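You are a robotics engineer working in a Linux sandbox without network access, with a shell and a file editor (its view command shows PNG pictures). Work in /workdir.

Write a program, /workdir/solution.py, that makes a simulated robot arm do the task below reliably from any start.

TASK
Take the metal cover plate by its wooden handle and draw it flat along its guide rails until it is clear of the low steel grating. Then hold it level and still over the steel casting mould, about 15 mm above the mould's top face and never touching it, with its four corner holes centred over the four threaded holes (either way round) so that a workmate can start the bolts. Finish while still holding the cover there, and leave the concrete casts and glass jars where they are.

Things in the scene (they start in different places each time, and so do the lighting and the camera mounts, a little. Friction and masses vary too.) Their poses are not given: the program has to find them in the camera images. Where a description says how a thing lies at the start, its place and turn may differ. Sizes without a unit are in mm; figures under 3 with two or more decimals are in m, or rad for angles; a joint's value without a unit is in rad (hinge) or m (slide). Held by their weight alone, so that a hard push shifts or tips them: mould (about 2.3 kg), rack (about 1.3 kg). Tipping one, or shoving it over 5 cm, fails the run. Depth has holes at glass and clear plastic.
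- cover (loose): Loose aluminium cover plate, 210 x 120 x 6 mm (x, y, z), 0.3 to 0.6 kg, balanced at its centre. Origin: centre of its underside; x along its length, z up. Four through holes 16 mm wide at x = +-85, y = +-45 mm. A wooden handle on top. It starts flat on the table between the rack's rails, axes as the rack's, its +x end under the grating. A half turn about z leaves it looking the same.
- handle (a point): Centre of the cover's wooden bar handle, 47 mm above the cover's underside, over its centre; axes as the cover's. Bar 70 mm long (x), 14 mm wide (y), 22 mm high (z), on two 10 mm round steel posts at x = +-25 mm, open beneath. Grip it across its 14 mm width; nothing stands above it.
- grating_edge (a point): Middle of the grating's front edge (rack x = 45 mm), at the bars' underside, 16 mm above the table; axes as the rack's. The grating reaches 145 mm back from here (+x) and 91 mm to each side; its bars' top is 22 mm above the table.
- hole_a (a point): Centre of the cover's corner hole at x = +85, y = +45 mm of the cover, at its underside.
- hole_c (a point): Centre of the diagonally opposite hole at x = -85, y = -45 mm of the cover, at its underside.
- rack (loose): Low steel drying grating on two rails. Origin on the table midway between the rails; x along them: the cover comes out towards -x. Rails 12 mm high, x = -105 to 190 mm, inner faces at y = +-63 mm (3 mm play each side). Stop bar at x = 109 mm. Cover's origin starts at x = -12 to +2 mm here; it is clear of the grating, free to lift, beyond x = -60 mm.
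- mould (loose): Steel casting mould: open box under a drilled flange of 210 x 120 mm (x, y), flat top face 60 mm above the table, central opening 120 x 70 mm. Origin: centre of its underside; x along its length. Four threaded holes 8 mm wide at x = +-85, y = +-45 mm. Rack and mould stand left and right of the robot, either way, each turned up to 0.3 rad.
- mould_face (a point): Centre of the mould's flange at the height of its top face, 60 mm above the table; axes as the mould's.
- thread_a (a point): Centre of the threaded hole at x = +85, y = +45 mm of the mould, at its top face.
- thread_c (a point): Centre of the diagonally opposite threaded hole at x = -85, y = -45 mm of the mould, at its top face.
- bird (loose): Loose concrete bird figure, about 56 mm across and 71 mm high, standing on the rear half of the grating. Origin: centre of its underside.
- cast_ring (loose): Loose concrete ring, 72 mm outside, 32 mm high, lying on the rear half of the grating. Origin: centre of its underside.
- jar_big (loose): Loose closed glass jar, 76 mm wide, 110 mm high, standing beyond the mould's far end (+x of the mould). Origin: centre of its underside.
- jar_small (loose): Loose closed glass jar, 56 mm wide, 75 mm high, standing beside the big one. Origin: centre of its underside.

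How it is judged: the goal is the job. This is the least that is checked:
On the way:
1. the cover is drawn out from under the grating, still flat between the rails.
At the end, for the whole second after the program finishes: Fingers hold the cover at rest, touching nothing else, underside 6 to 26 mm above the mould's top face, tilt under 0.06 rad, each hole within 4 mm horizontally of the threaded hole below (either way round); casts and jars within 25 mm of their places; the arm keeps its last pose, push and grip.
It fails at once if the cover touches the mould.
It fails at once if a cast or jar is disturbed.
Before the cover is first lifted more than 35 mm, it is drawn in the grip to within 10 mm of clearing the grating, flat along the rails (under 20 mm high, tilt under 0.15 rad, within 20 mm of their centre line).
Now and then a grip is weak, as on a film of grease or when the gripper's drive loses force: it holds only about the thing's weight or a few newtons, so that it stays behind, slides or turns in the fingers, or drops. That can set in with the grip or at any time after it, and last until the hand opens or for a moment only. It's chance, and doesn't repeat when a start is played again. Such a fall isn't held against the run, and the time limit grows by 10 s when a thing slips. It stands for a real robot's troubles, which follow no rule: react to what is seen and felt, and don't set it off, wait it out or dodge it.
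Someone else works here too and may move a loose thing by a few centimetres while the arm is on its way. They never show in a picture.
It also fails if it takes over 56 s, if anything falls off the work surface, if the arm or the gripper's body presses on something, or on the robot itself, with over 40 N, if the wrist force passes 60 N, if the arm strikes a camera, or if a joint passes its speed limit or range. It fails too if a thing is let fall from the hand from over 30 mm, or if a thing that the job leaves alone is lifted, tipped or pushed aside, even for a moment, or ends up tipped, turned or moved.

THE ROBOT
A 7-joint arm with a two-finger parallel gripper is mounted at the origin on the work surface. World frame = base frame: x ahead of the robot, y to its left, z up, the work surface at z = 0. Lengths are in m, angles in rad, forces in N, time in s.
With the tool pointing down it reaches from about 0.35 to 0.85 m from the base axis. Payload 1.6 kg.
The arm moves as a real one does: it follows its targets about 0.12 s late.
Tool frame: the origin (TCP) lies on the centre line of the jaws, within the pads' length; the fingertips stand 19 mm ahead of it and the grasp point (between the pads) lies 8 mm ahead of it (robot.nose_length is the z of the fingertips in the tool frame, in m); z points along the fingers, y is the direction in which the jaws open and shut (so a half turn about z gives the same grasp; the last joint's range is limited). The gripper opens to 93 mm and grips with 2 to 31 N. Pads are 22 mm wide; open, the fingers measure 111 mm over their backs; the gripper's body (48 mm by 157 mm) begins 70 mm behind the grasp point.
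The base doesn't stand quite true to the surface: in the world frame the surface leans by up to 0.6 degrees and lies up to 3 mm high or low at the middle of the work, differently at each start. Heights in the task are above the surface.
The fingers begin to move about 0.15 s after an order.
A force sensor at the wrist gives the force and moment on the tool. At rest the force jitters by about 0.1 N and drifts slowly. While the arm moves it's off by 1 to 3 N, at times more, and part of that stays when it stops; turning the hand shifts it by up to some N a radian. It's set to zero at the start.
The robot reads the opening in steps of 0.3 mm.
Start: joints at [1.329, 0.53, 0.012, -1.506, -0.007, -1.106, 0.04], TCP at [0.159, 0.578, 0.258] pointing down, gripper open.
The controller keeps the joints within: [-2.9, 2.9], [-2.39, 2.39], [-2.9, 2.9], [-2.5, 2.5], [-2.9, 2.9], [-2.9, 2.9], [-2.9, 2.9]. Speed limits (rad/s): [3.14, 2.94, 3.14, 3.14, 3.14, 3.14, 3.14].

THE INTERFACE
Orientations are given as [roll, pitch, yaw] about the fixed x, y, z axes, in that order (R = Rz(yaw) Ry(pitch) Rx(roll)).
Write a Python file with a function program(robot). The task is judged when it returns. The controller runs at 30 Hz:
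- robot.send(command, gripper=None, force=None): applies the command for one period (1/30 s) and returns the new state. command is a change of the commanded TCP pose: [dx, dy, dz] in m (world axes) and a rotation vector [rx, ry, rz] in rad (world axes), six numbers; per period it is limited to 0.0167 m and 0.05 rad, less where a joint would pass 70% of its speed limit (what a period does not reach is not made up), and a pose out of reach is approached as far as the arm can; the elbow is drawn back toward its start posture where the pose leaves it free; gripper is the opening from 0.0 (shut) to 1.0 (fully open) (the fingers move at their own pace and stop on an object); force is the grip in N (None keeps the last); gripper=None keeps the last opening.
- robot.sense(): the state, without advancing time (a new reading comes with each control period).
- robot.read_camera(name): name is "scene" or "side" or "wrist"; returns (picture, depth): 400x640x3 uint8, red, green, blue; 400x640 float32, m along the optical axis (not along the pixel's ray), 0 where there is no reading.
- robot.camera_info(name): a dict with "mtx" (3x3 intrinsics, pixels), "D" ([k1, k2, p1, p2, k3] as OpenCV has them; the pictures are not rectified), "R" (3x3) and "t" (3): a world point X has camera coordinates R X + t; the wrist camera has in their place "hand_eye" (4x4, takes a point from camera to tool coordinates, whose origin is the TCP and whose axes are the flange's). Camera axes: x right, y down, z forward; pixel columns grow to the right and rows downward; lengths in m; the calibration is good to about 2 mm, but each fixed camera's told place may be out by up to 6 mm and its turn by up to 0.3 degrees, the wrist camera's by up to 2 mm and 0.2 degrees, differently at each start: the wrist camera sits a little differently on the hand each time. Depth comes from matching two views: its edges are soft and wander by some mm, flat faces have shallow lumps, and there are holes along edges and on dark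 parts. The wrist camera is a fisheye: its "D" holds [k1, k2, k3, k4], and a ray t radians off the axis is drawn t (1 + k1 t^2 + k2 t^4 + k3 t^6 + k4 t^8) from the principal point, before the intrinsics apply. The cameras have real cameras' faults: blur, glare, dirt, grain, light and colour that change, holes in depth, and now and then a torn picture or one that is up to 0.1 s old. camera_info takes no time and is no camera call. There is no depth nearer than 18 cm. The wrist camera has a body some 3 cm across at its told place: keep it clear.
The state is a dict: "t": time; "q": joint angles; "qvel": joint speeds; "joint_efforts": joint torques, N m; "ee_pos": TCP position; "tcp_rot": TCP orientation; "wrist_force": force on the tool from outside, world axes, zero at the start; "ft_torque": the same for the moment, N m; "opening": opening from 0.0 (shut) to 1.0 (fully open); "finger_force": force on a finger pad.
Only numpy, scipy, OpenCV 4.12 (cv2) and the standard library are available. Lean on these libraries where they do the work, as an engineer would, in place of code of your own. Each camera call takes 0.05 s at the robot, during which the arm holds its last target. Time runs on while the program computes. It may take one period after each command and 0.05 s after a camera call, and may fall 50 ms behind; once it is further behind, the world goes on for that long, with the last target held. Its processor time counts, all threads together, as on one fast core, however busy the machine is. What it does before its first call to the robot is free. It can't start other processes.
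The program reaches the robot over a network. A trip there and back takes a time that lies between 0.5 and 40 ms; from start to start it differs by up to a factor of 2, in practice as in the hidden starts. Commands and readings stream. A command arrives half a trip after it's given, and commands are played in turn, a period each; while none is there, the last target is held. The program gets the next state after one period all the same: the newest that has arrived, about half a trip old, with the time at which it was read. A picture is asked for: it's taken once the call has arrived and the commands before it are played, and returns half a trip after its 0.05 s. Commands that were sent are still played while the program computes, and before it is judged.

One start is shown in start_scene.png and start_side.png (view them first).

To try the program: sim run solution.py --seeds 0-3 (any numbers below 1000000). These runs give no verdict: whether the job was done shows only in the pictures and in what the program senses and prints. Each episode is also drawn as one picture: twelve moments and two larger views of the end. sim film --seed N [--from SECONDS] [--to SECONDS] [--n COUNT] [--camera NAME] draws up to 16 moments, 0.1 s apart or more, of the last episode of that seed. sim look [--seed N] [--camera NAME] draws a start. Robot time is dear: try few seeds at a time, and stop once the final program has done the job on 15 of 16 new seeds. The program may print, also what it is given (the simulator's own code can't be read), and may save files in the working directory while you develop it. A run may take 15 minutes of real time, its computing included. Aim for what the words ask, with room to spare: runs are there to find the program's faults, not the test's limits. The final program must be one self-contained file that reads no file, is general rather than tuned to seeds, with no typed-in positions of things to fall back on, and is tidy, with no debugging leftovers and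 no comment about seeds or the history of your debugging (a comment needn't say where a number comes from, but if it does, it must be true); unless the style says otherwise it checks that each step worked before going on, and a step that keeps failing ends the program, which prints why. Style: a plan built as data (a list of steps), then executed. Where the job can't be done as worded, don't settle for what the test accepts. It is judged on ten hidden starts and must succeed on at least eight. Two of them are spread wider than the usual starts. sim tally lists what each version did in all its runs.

View /workdir/start_scene.png

View /workdir/start_side.png

```bash
cd /workdir; ls -la; sim --help; sim run --help; sim look --help; sim film --help; nproc; python -V; python -c "import matplotlib, cv2, scipy"
```

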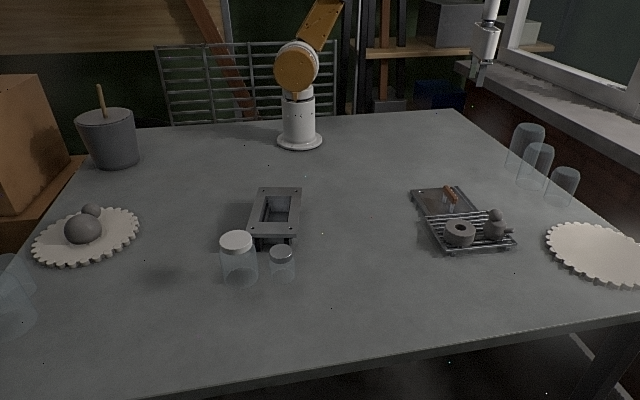

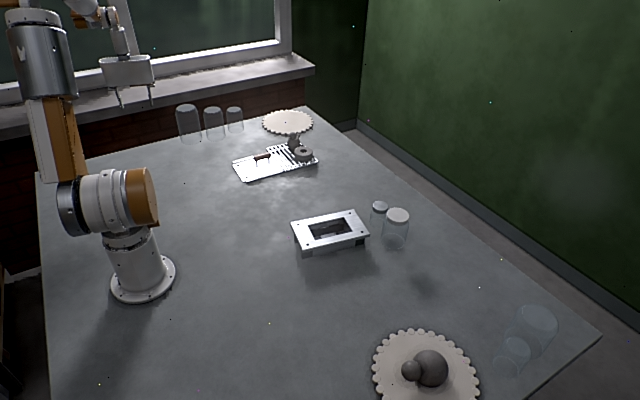

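```text
total 676
drwxr-xr-x  3 agent agent   4096 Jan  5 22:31 .
drwxr-xr-x 23 root  root    4096 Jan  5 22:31 ..
drwxr-xr-x  2 agent agent   4096 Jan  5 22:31 pics
-rw-r--r--  1 agent agent 364898 Jan  1  1970 start_scene.png
-rw-r--r--  1 agent agent 307964 Jan  1  1970 start_side.png
usage: sim [-h] {run,look,film,tally} ...

positional arguments:
  {run,look,film,tally}

options:
  -h, --help            show this help message and exit
usage: sim run [-h] [--seeds SEEDS] [--film] program

positional arguments:
  program

options:
  -h, --help     show this help message and exit
  --seeds SEEDS
  --film
usage: sim look [-h] [--seed SEED] [--camera CAMERA]

options:
  -h, --help       show this help message and exit
  --seed SEED
  --camera CAMERA
usage: sim film [-h] [--seed SEED] [--from START] [--to STOP] [--n N]
                [--camera CAMERA]

options:
  -h, --help       show this help message and exit
  --seed SEED
  --from START
  --to STOP
  --n N
  --camera CAMERA
4
Python 3.13.15
Traceback (most recent call last):
  File "<string>", line 1, in <module>
    import matplotlib, cv2, scipy
ModuleNotFoundError: No module named 'matplotlib'
```

```bash
cd /workdir; sim look --seed 1; sim look --seed 2 --camera wrist; sim tally; ls pics; python -c "import cv2, scipy; print(cv2.__version__, scipy.__version__)"
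python -c "
import cv2
a=cv2.imread('start_scene.png')[160:300,200:540];b=cv2.imread('start_side.png')[125:265,150:490]
cv2.imwrite('z.png',cv2.resize(cv2.vconcat([a,b]),None,fx=4,fy=4,interpolation=cv2.INTER_CUBIC))"
```

View /workdir/z.png

```text
picture: /workdir/pics/look_1.png
picture: /workdir/pics/look_2.png
no runs yet
look_1.png
look_2.png
4.12.0 1.16.1
```

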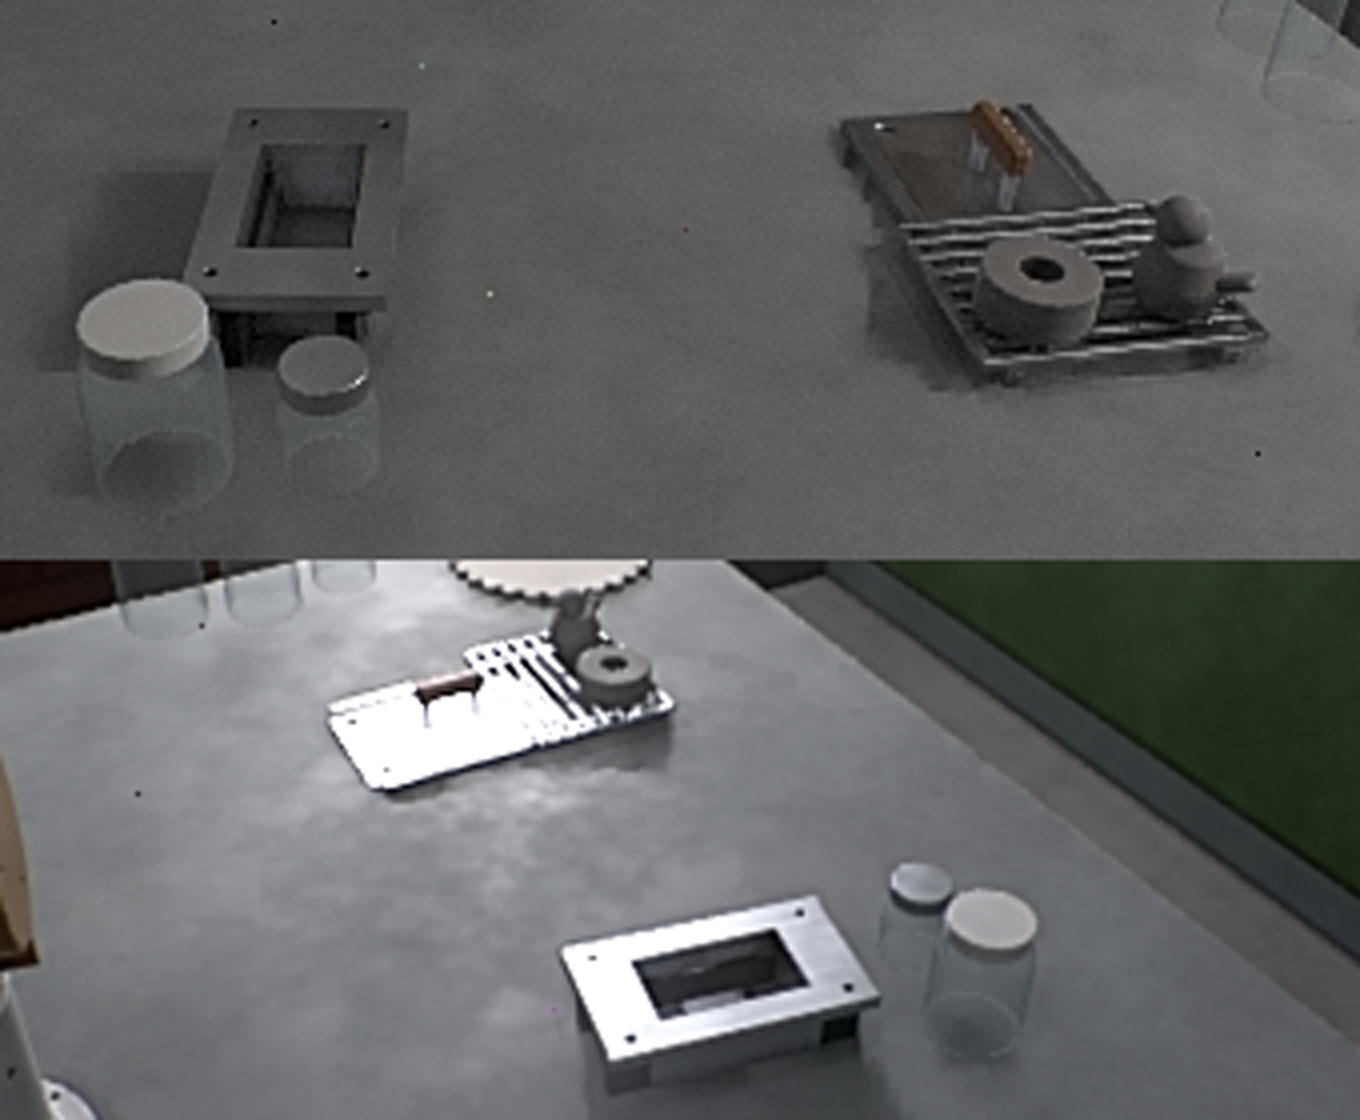

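View /workdir/pics/look_1.png

View /workdir/pics/look_2.png

```bash
cd /workdir; mkdir -p d; cat > p0.py <<'E'
import numpy as np, pickle, time, os
def program(robot):
    s=robot.sense(); print(s, robot.nose_length, [a for a in dir(robot) if a[0]!='_'])
    D={'s':s}
    for n in ('scene','side','wrist'):
        D[n]=(robot.camera_info(n),[robot.read_camera(n) for _ in range(2)])
        print(n,D[n][0])
    print(robot.sense()['t'])
    f='d/s_%d.pkl'%(abs(D['scene'][0]['t'][0])*1e7%1e5); print(f)
    pickle.dump(D,open(f,'wb'))
E
time sim run p0.py --seeds 0-5 | cut -c1-1200
```

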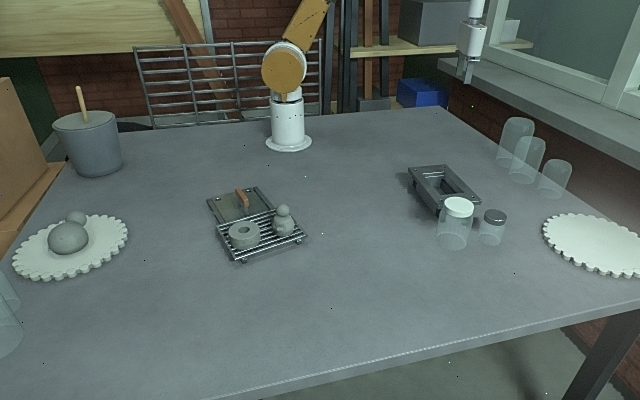

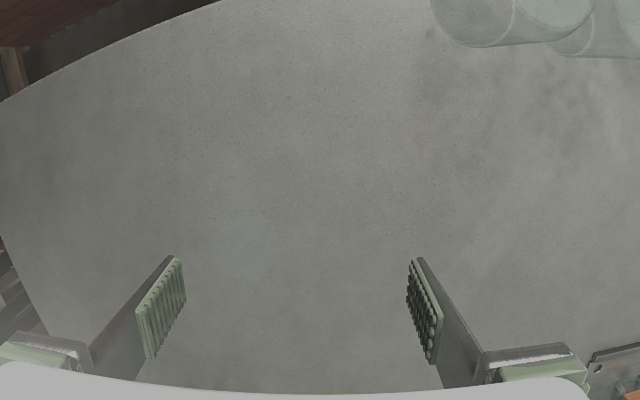

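```text
seed 0: ran (1.68 s)
  peaks (forces smoothed over 0.04 s; joint_speed as a share of its limit): {'wrist_N': 0.02, 'joint_speed': 0.0}
  printed:
    {'t': 0.0, 'q': array([ 1.32919112,  0.53068056,  0.01188818, -1.50564728, -0.00658177,
           -1.1061434 ,  0.04041774]), 'qvel': array([-0.00184156, -0.00071636, -0.00113991, -0.00068463,  0.00062785,
            0.0042988 ,  0.00035441]), 'joint_efforts': array([-2.60962271e-02, -2.94776928e+01, -1.27667592e+00,  9.52756822e+00,
           -4.15707337e-01, -3.36085945e-03,  9.91155709e-03]), 'ee_pos': array([0.15927186, 0.5784294 , 0.25703739]), 'tcp_rot': array([-3.14149137e+00,  8.43427990e-04,  1.30198106e+00]), 'wrist_force': array([0., 0., 0.]), 'ft_torque': array([-0.00245353, -0.00158704, -0.0036905 ]), 'finger_force': 0.0, 'opening': 1.0006436387041409} 0.019 ['PlanningError', 'camera_info', 'nose_length', 'read_camera', 'send', 'sense']
    scene {'mtx': array([[387.76,   0.  , 327.84],
           [  0.  , 387.22, 204.24],
           [  0.  ,   0.  ,   1.  ]]), 'D': array([0., 0., 0., 0., 0.]), 'R': array([[ 0.21882646,  0.97570404,  0.01079872],
           [ 0.55865811, -0.11620438, -0.82121718],
           [-0.80001006,  0.18573684, -0.57051357]]), 't': array([-0.12113766, -0.2466565 ,  1.45491292])}
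    side {'mtx': array([[393.66,   0.  , 311.07],
           [  0.  , 392.64, 201.75],
           [  0.  ,   0.  ,   1.  ]]), 'D': array([-0.05142,  0.05377, -0.00019,  0.00067, -0.01749]), 'R': array([[ 0.8475489 , -0.53070697,  0.00331165],
           [-0.32311029, -0.52094327, -0.79007459],
           [ 0.42102327,  0.66855682, -0.61300178]]), 't': array([-0.47110491,  0.22427564,  1.07228641])}
    wrist {'mtx': array([[419.3,   0. , 319.5],
           [  0. , 419. , 199.5],
           [  0. ,   0. ,   1. ]]), 'D': array([-0.012,  0.   ,  0.   ,  0.   ]), 'hand_eye': array([[-1.03934449e-03, -9.56766452e-01, -2.90855420e-01,
             7.86352211e-02],
           [ 9.99999384e-01, -8.80841260e-04, -6.75883870e-04,
             1.00449938e-02],
           [ 3.90465558e-04, -2.90855943e-01,  9.56766778e-01,
            -1.32482500e-01],
           [ 0.00000000e+00,  0.00000000e+00,  0.00000000e+00,
             1.00000000e+00]])}
    0.375
    d/s_11376.pkl
seed 1: ran (1.68 s)
  peaks (forces smoothed over 0.04 s; joint_speed as a share of its limit): {'wrist_N': 0.02, 'joint_speed': 0.0}
  printed:
    {'t': 0.0, 'q': array([ 1.32921021,  0.53068532,  0.01187587, -1.50565831, -0.00657288,
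           -1.10611996,  0.04039537]), 'qvel': array([-1.79834786e-03,  8.05164877e-05,  2.49571448e-03,  1.53914916e-03,
            1.26684706e-03,  2.82877309e-03,  7.88822203e-04]), 'joint_efforts': array([-2.67007559e-01, -2.92373905e+01, -1.32255031e+00,  9.58746043e+00,
           -4.18179125e-01,  1.46426789e-02,  9.71320234e-03]), 'ee_pos': array([0.15926496, 0.57843166, 0.25703101]), 'tcp_rot': array([-3.14148924e+00,  8.35944603e-04,  1.30200797e+00]), 'wrist_force': array([0., 0., 0.]), 'ft_torque': array([ 0.00364182, -0.00833233,  0.0024652 ]), 'finger_force': 0.0, 'opening': 1.0006436387041409} 0.019 ['PlanningError', 'camera_info', 'nose_length', 'read_camera', 'send', 'sense']
    scene {'mtx': array([[387.76,   0.  , 327.84],
           [  0.  , 387.22, 204.24],
           [  0.  ,   0.  ,   1.  ]]), 'D': array([0., 0., 0., 0., 0.]), 'R': array([[ 0.25126276,  0.96790104,  0.00588261],
           [ 0.52280054, -0.13059687, -0.84239186],
           [-0.81458371,  0.21473713, -0.53883332]]), 't': array([-0.14713094, -0.23372449,  1.44443717])}
    side {'mtx': array([[393.66,   0.  , 311.07],
           [  0.  , 392.64, 201.75],
           [  0.  ,   0.  ,   1.  ]]), 'D': array([-0.05142,  0.05377, -0.00019,  0.00067, -0.01749]), 'R': array([[ 0.83509094, -0.54939306, -0.02811365],
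           [-0.36431165, -0.51402401, -0.77656702],
           [ 0.41218944,  0.65874622, -0.62940709]]), 't': array([-0.45461004,  0.24836351,  1.07554268])}
    wrist {'mtx': array([[419.3,   0. , 319.5],
           [  0. , 419. , 199.5],
           [  0. ,   0. ,   1. ]]), 'D': array([-0.012,  0.   ,  0.   ,  0.   ]), 'hand_eye': array([[-1.03934449e-03, -9.56766452e-01, -2.90855420e-01,
             7.86353078e-02],
           [ 9.99999384e-01, -8.80841260e-04, -6.75883870e-04,
             1.00450290e-02],
           [ 3.90465558e-04, -2.90855943e-01,  9.56766778e-01,
            -1.32484506e-01],
           [ 0.00000000e+00,  0.00000000e+00,  0.00000000e+00,
             1.00000000e+00]])}
    0.375
    d/s_71309.pkl
seed 2: ran (1.74 s)
  peaks (forces smoothed over 0.04 s; joint_speed as a share of its limit): {'wrist_N': 0.01, 'joint_speed': 0.0}
  printed:
    {'t': 0.0, 'q': array([ 1.32921561,  0.53069265,  0.01187897, -1.50616301, -0.00659205,
           -1.10610279,  0.04040292]), 'qvel': array([ 1.14398180e-03,  5.84905139e-04,  8.58765077e-04, -7.72296815e-04,
            1.37440307e-03, -6.17055875e-04,  3.13007248e-05]), 'joint_efforts': array([ 3.38639295e-02, -2.95264013e+01, -1.27479972e+00,  8.57317362e+00,
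           -4.09517675e-01, -6.73412171e-03, -1.73398590e-03]), 'ee_pos': array([0.15921264, 0.57821442, 0.25685368]), 'tcp_rot': array([-3.14152320e+00,  1.32980370e-03,  1.30202011e+00]), 'wrist_force': array([0., 0., 0.]), 'ft_torque': array([ 0.00091718,  0.00478499, -0.00260609]), 'finger_force': 0.0, 'opening': 1.0006436387041409} 0.019 ['PlanningError', 'camera_info', 'nose_length', 'read_camera', 'send', 'sense']
    scene {'mtx': array([[387.76,   0.  , 327.84],
           [  0.  , 387.22, 204.24],
           [  0.  ,   0.  ,   1.  ]]), 'D': array([0., 0., 0., 0., 0.]), 'R': array([[ 0.20965052,  0.97770488, -0.01182523],
           [ 0.55166362, -0.12826189, -0.8241457 ],
           [-0.80728799,  0.16625903, -0.56625439]]), 't': array([-0.10363897, -0.26031774,  1.46295968])}
    side {'mtx': array([[393.66,   0.  , 311.07],
           [  0.  , 392.64, 201.75],
           [  0.  ,   0.  ,   1.  ]]), 'D': array([-0.05142,  0.05377, -0.00019,  0.00067, -0.01749]), 'R': array([[ 0.83550246, -0.54943531,  0.00751486],
           [-0.34193676, -0.53057672, -0.77560789],
           [ 0.43013357,  0.6454527 , -0.63117029]]), 't': array([-0.47637483,  0.23526203,  1.07872762])}
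    wrist {'mtx': array([[419.3,   0. , 319.5],
           [  0. , 419. , 199.5],
           [  0. ,   0. ,   1. ]]), 'D': array([-0.012,  0.   ,  0.   ,  0.   ]), 'hand_eye': array([[-1.03934449e-03, -9.56766452e-01, -2.90855420e-01,
             7.86329210e-02],
           [ 9.99999384e-01, -8.80841260e-04, -6.75883870e-04,
             1.00459457e-02],
           [ 3.90465558e-04, -2.90855943e-01,  9.56766778e-01,
            -1.32487337e-01],
           [ 0.00000000e+00,  0.00000000e+00,  0.00000000e+00,
             1.00000000e+00]])}
    0.4333
    d/s_36389.pkl
seed 3: ran (1.74 s)
  peaks (forces smoothed over 0.04 s; joint_speed as a share of its limit): {'wrist_N': 0.01, 'joint_speed': 0.0}
  printed:
    {'t': 0.0, 'q': array([ 1.3291968 ,  0.52992072,  0.01186223, -1.50565036, -0.00657156,
           -1.10611984,  0.04040627]), 'qvel': array([ 1.28536554e-04,  1.05960725e-03,  1.47532569e-05, -7.88904135e-04,
            2.28534032e-04, -3.04762711e-04,  2.22055609e-04]), 'joint_efforts': array([ 2.91741776e-01, -3.15986595e+01, -1.16900376e+00,  9.52281930e+00,
           -3.95987257e-01,  5.32555281e-03,  1.19751391e-02]), 'ee_pos': array([0.15928355, 0.5784449 , 0.25749294]), 'tcp_rot': array([-3.14147386e+00,  6.34246685e-05,  1.30197126e+00]), 'wrist_force': array([0., 0., 0.]), 'ft_torque': array([-0.00242379, -0.00336951, -0.00515257]), 'finger_force': 0.0, 'opening': 1.0006436387041409} 0.019 ['PlanningError', 'camera_info', 'nose_length', 'read_camera', 'send', 'sense']
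    scene {'mtx': array([[387.76,   0.  , 327.84],
           [  0.  , 387.22, 204.24],
           [  0.  ,   0.  ,   1.  ]]), 'D': array([0., 0., 0., 0., 0.]), 'R': array([[ 0.22006632,  0.9754841 , -0.00125788],
           [ 0.56035592, -0.12746993, -0.81838418],
           [-0.7984811 ,  0.17939393, -0.57467013]]), 't': array([-0.11059207, -0.26828659,  1.46011909])}
    side {'mtx': array([[393.66,   0.  , 311.07],
           [  0.  , 392.64, 201.75],
           [  0.  ,   0.  ,   1.  ]]), 'D': array([-0.05142,  0.05377, -0.00019,  0.00067, -0.01749]), 'R': array([[ 0.83713289, -0.54671558,  0.01762371],
           [-0.32346471, -0.52075815, -0.7900516 ],
           [ 0.44111121,  0.65567754, -0.61278697]]), 't': array([-0.45788514,  0.22277217,  1.05177341])}
    wrist {'mtx': array([[419.3,   0. , 319.5],
           [  0. , 419. , 199.5],
           [  0. ,   0. ,   1. ]]), 'D': array([-0.012,  0.   ,  0.   ,  0.   ]), 'hand_eye': array([[-1.03934449e-03, -9.56766452e-01, -2.90855420e-01,
             7.86343766e-02],
           [ 9.99999384e-01, -8.80841260e-04, -6.75883870e-04,
             1.00453216e-02],
           [ 3.90465558e-04, -2.90855943e-01,  9.56766778e-01,
            -1.32483715e-01],
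           [ 0.00000000e+00,  0.00000000e+00,  0.00000000e+00,
             1.00000000e+00]])}
    0.4333
    d/s_5920.pkl
seed 4: ran (1.7 s)
  peaks (forces smoothed over 0.04 s; joint_speed as a share of its limit): {'wrist_N': 0.02, 'joint_speed': 0.0}
  printed:
    {'t': 0.0, 'q': array([ 1.32921061,  0.53068503,  0.01187826, -1.50615761, -0.00657307,
           -1.10612733,  0.04038223]), 'qvel': array([-0.00051163, -0.00087117, -0.00091785,  0.00067328,  0.00056401,
           -0.0012651 , -0.00015473]), 'joint_efforts': array([-1.91866899e-01, -2.92353476e+01, -1.30788622e+00,  8.63503120e+00,
           -4.25585078e-01,  2.46881093e-02, -4.37582633e-03]), 'ee_pos': array([0.1592102 , 0.57821   , 0.25685941]), 'tcp_rot': array([-3.14150717e+00,  1.34198491e-03,  1.30202665e+00]), 'wrist_force': array([0., 0., 0.]), 'ft_torque': array([ 0.00957046, -0.00687391,  0.01027758]), 'finger_force': 0.0, 'opening': 1.0006436387041409} 0.019 ['PlanningError', 'camera_info', 'nose_length', 'read_camera', 'send', 'sense']
    scene {'mtx': array([[387.76,   0.  , 327.84],
           [  0.  , 387.22, 204.24],
           [  0.  ,   0.  ,   1.  ]]), 'D': array([0., 0., 0., 0., 0.]), 'R': array([[ 0.22023014,  0.97537747, -0.01172529],
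           [ 0.52493479, -0.12863914, -0.84136522],
           [-0.82215701,  0.17913897, -0.54033978]]), 't': array([-0.1332891 , -0.21283739,  1.46780768])}
    side {'mtx': array([[393.66,   0.  , 311.07],
           [  0.  , 392.64, 201.75],
           [  0.  ,   0.  ,   1.  ]]), 'D': array([-0.05142,  0.05377, -0.00019,  0.00067, -0.01749]), 'R': array([[ 0.86608026, -0.49988406, -0.00457227],
           [-0.32052407, -0.54826262, -0.77244574],
           [ 0.38362651,  0.67046553, -0.63506431]]), 't': array([-0.45929343,  0.21873363,  1.11416389])}
    wrist {'mtx': array([[419.3,   0. , 319.5],
           [  0. , 419. , 199.5],
           [  0. ,   0. ,   1. ]]), 'D': array([-0.012,  0.   ,  0.   ,  0.   ]), 'hand_eye': array([[-1.03934449e-03, -9.56766452e-01, -2.90855420e-01,
             7.86362252e-02],
           [ 9.99999384e-01, -8.80841260e-04, -6.75883870e-04,
             1.00447168e-02],
           [ 3.90465558e-04, -2.90855943e-01,  9.56766778e-01,
            -1.32484530e-01],
           [ 0.00000000e+00,  0.00000000e+00,  0.00000000e+00,
             1.00000000e+00]])}
    0.3917
    d/s_32891.pkl
seed 5: ran (1.67 s)
  peaks (forces smoothed over 0.04 s; joint_speed as a share of its limit): {'wrist_N': 0.02, 'joint_speed': 0.0}
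  printed:
    {'t': 0.0, 'q': array([ 1.32920769,  0.52991085,  0.01187436, -1.50618319, -0.00657331,
           -1.10613193,  0.04037847]), 'qvel': array([-0.00094963, -0.00179176,  0.00026939,  0.00052879,  0.00074847,
           -0.00295663, -0.00112873]), 'joint_efforts': array([-1.96103784e-02, -3.17006640e+01, -1.28838025e+00,  8.55806556e+00,
           -4.20317310e-01, -1.02022471e-02,  1.43114038e-02]), 'ee_pos': array([0.15921455, 0.57821114, 0.25731495]), 'tcp_rot': array([-3.14148945e+00,  5.98174964e-04,  1.30202441e+00]), 'wrist_force': array([0., 0., 0.]), 'ft_torque': array([-0.00080881,  0.00216494,  0.00347042]), 'finger_force': 0.0, 'opening': 1.0006436387041409} 0.019 ['PlanningError', 'camera_info', 'nose_length', 'read_camera', 'send', 'sense']
    scene {'mtx': array([[387.76,   0.  , 327.84],
           [  0.  , 387.22, 204.24],
           [  0.  ,   0.  ,   1.  ]]), 'D': array([0., 0., 0., 0., 0.]), 'R': array([[ 0.21953291,  0.97527051,  0.0255485 ],
           [ 0.5491425 , -0.10188198, -0.82949538],
           [-0.80637945,  0.1961313 , -0.55792893]]), 't': array([-0.11873773, -0.24633538,  1.45494918])}
    side {'mtx': array([[393.66,   0.  , 311.07],
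           [  0.  , 392.64, 201.75],
           [  0.  ,   0.  ,   1.  ]]), 'D': array([-0.05142,  0.05377, -0.00019,  0.00067, -0.01749]), 'R': array([[ 0.83099002, -0.55566657, -0.02627262],
           [-0.35519456, -0.49365494, -0.7938146 ],
           [ 0.42812663,  0.6689839 , -0.60759208]]), 't': array([-0.44779542,  0.26018219,  1.07825429])}
    wrist {'mtx': array([[419.3,   0. , 319.5],
           [  0. , 419. , 199.5],
           [  0. ,   0. ,   1. ]]), 'D': array([-0.012,  0.   ,  0.   ,  0.   ]), 'hand_eye': array([[-1.03934449e-03, -9.56766452e-01, -2.90855420e-01,
             7.86327533e-02],
           [ 9.99999384e-01, -8.80841260e-04, -6.75883870e-04,
             1.00459564e-02],
           [ 3.90465558e-04, -2.90855943e-01,  9.56766778e-01,
            -1.32486010e-01],
           [ 0.00000000e+00,  0.00000000e+00,  0.00000000e+00,
             1.00000000e+00]])}
    0.3667
    d/s_87377.pkl
6 run

real	0m9.516s
user	0m0.020s
sys	0m0.008s
```

```bash
cd /workdir; cat > v0.py <<'E'
import numpy as np, pickle, cv2, glob, os
def cloud(info,d):
    v,u=np.mgrid[:400,:640]
    p=cv2.undistortPoints(np.stack([u,v],-1).reshape(-1,1,2).astype(np.float32),info['mtx'],info['D']).reshape(400,640,2)
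    P=np.dstack([p*d[...,None],d])
    return (P-info['t'])@info['R']
rows=[]
for f in sorted(glob.glob('d/s_*.pkl'),key=os.path.getmtime):
    D=pickle.load(open(f,'rb')); r=[]
    for n in('scene','side'):
        im,d=D[n][1][0]; P=cloud(D[n][0],d)[d>0]
        H=np.full((150,250),-.02); i=((0.85-P[:,0])/.004).astype(int); j=((.5-P[:,1])/.004).astype(int)
        k=(i>=0)&(i<150)&(j>=0)&(j<250); np.maximum.at(H,(i[k],j[k]),P[k,2])
        r.append(cv2.applyColorMap(np.clip((H+.02)/.12*255,0,255).astype(np.uint8),cv2.COLORMAP_TURBO))
    rows.append(np.hstack(r))
cv2.imwrite('z.png',cv2.resize(np.hstack([np.vstack(rows[:3]),np.vstack(rows[3:])]),None,fx=1.9,fy=1.9,interpolation=0))
E
python v0.py
```

View /workdir/z.png

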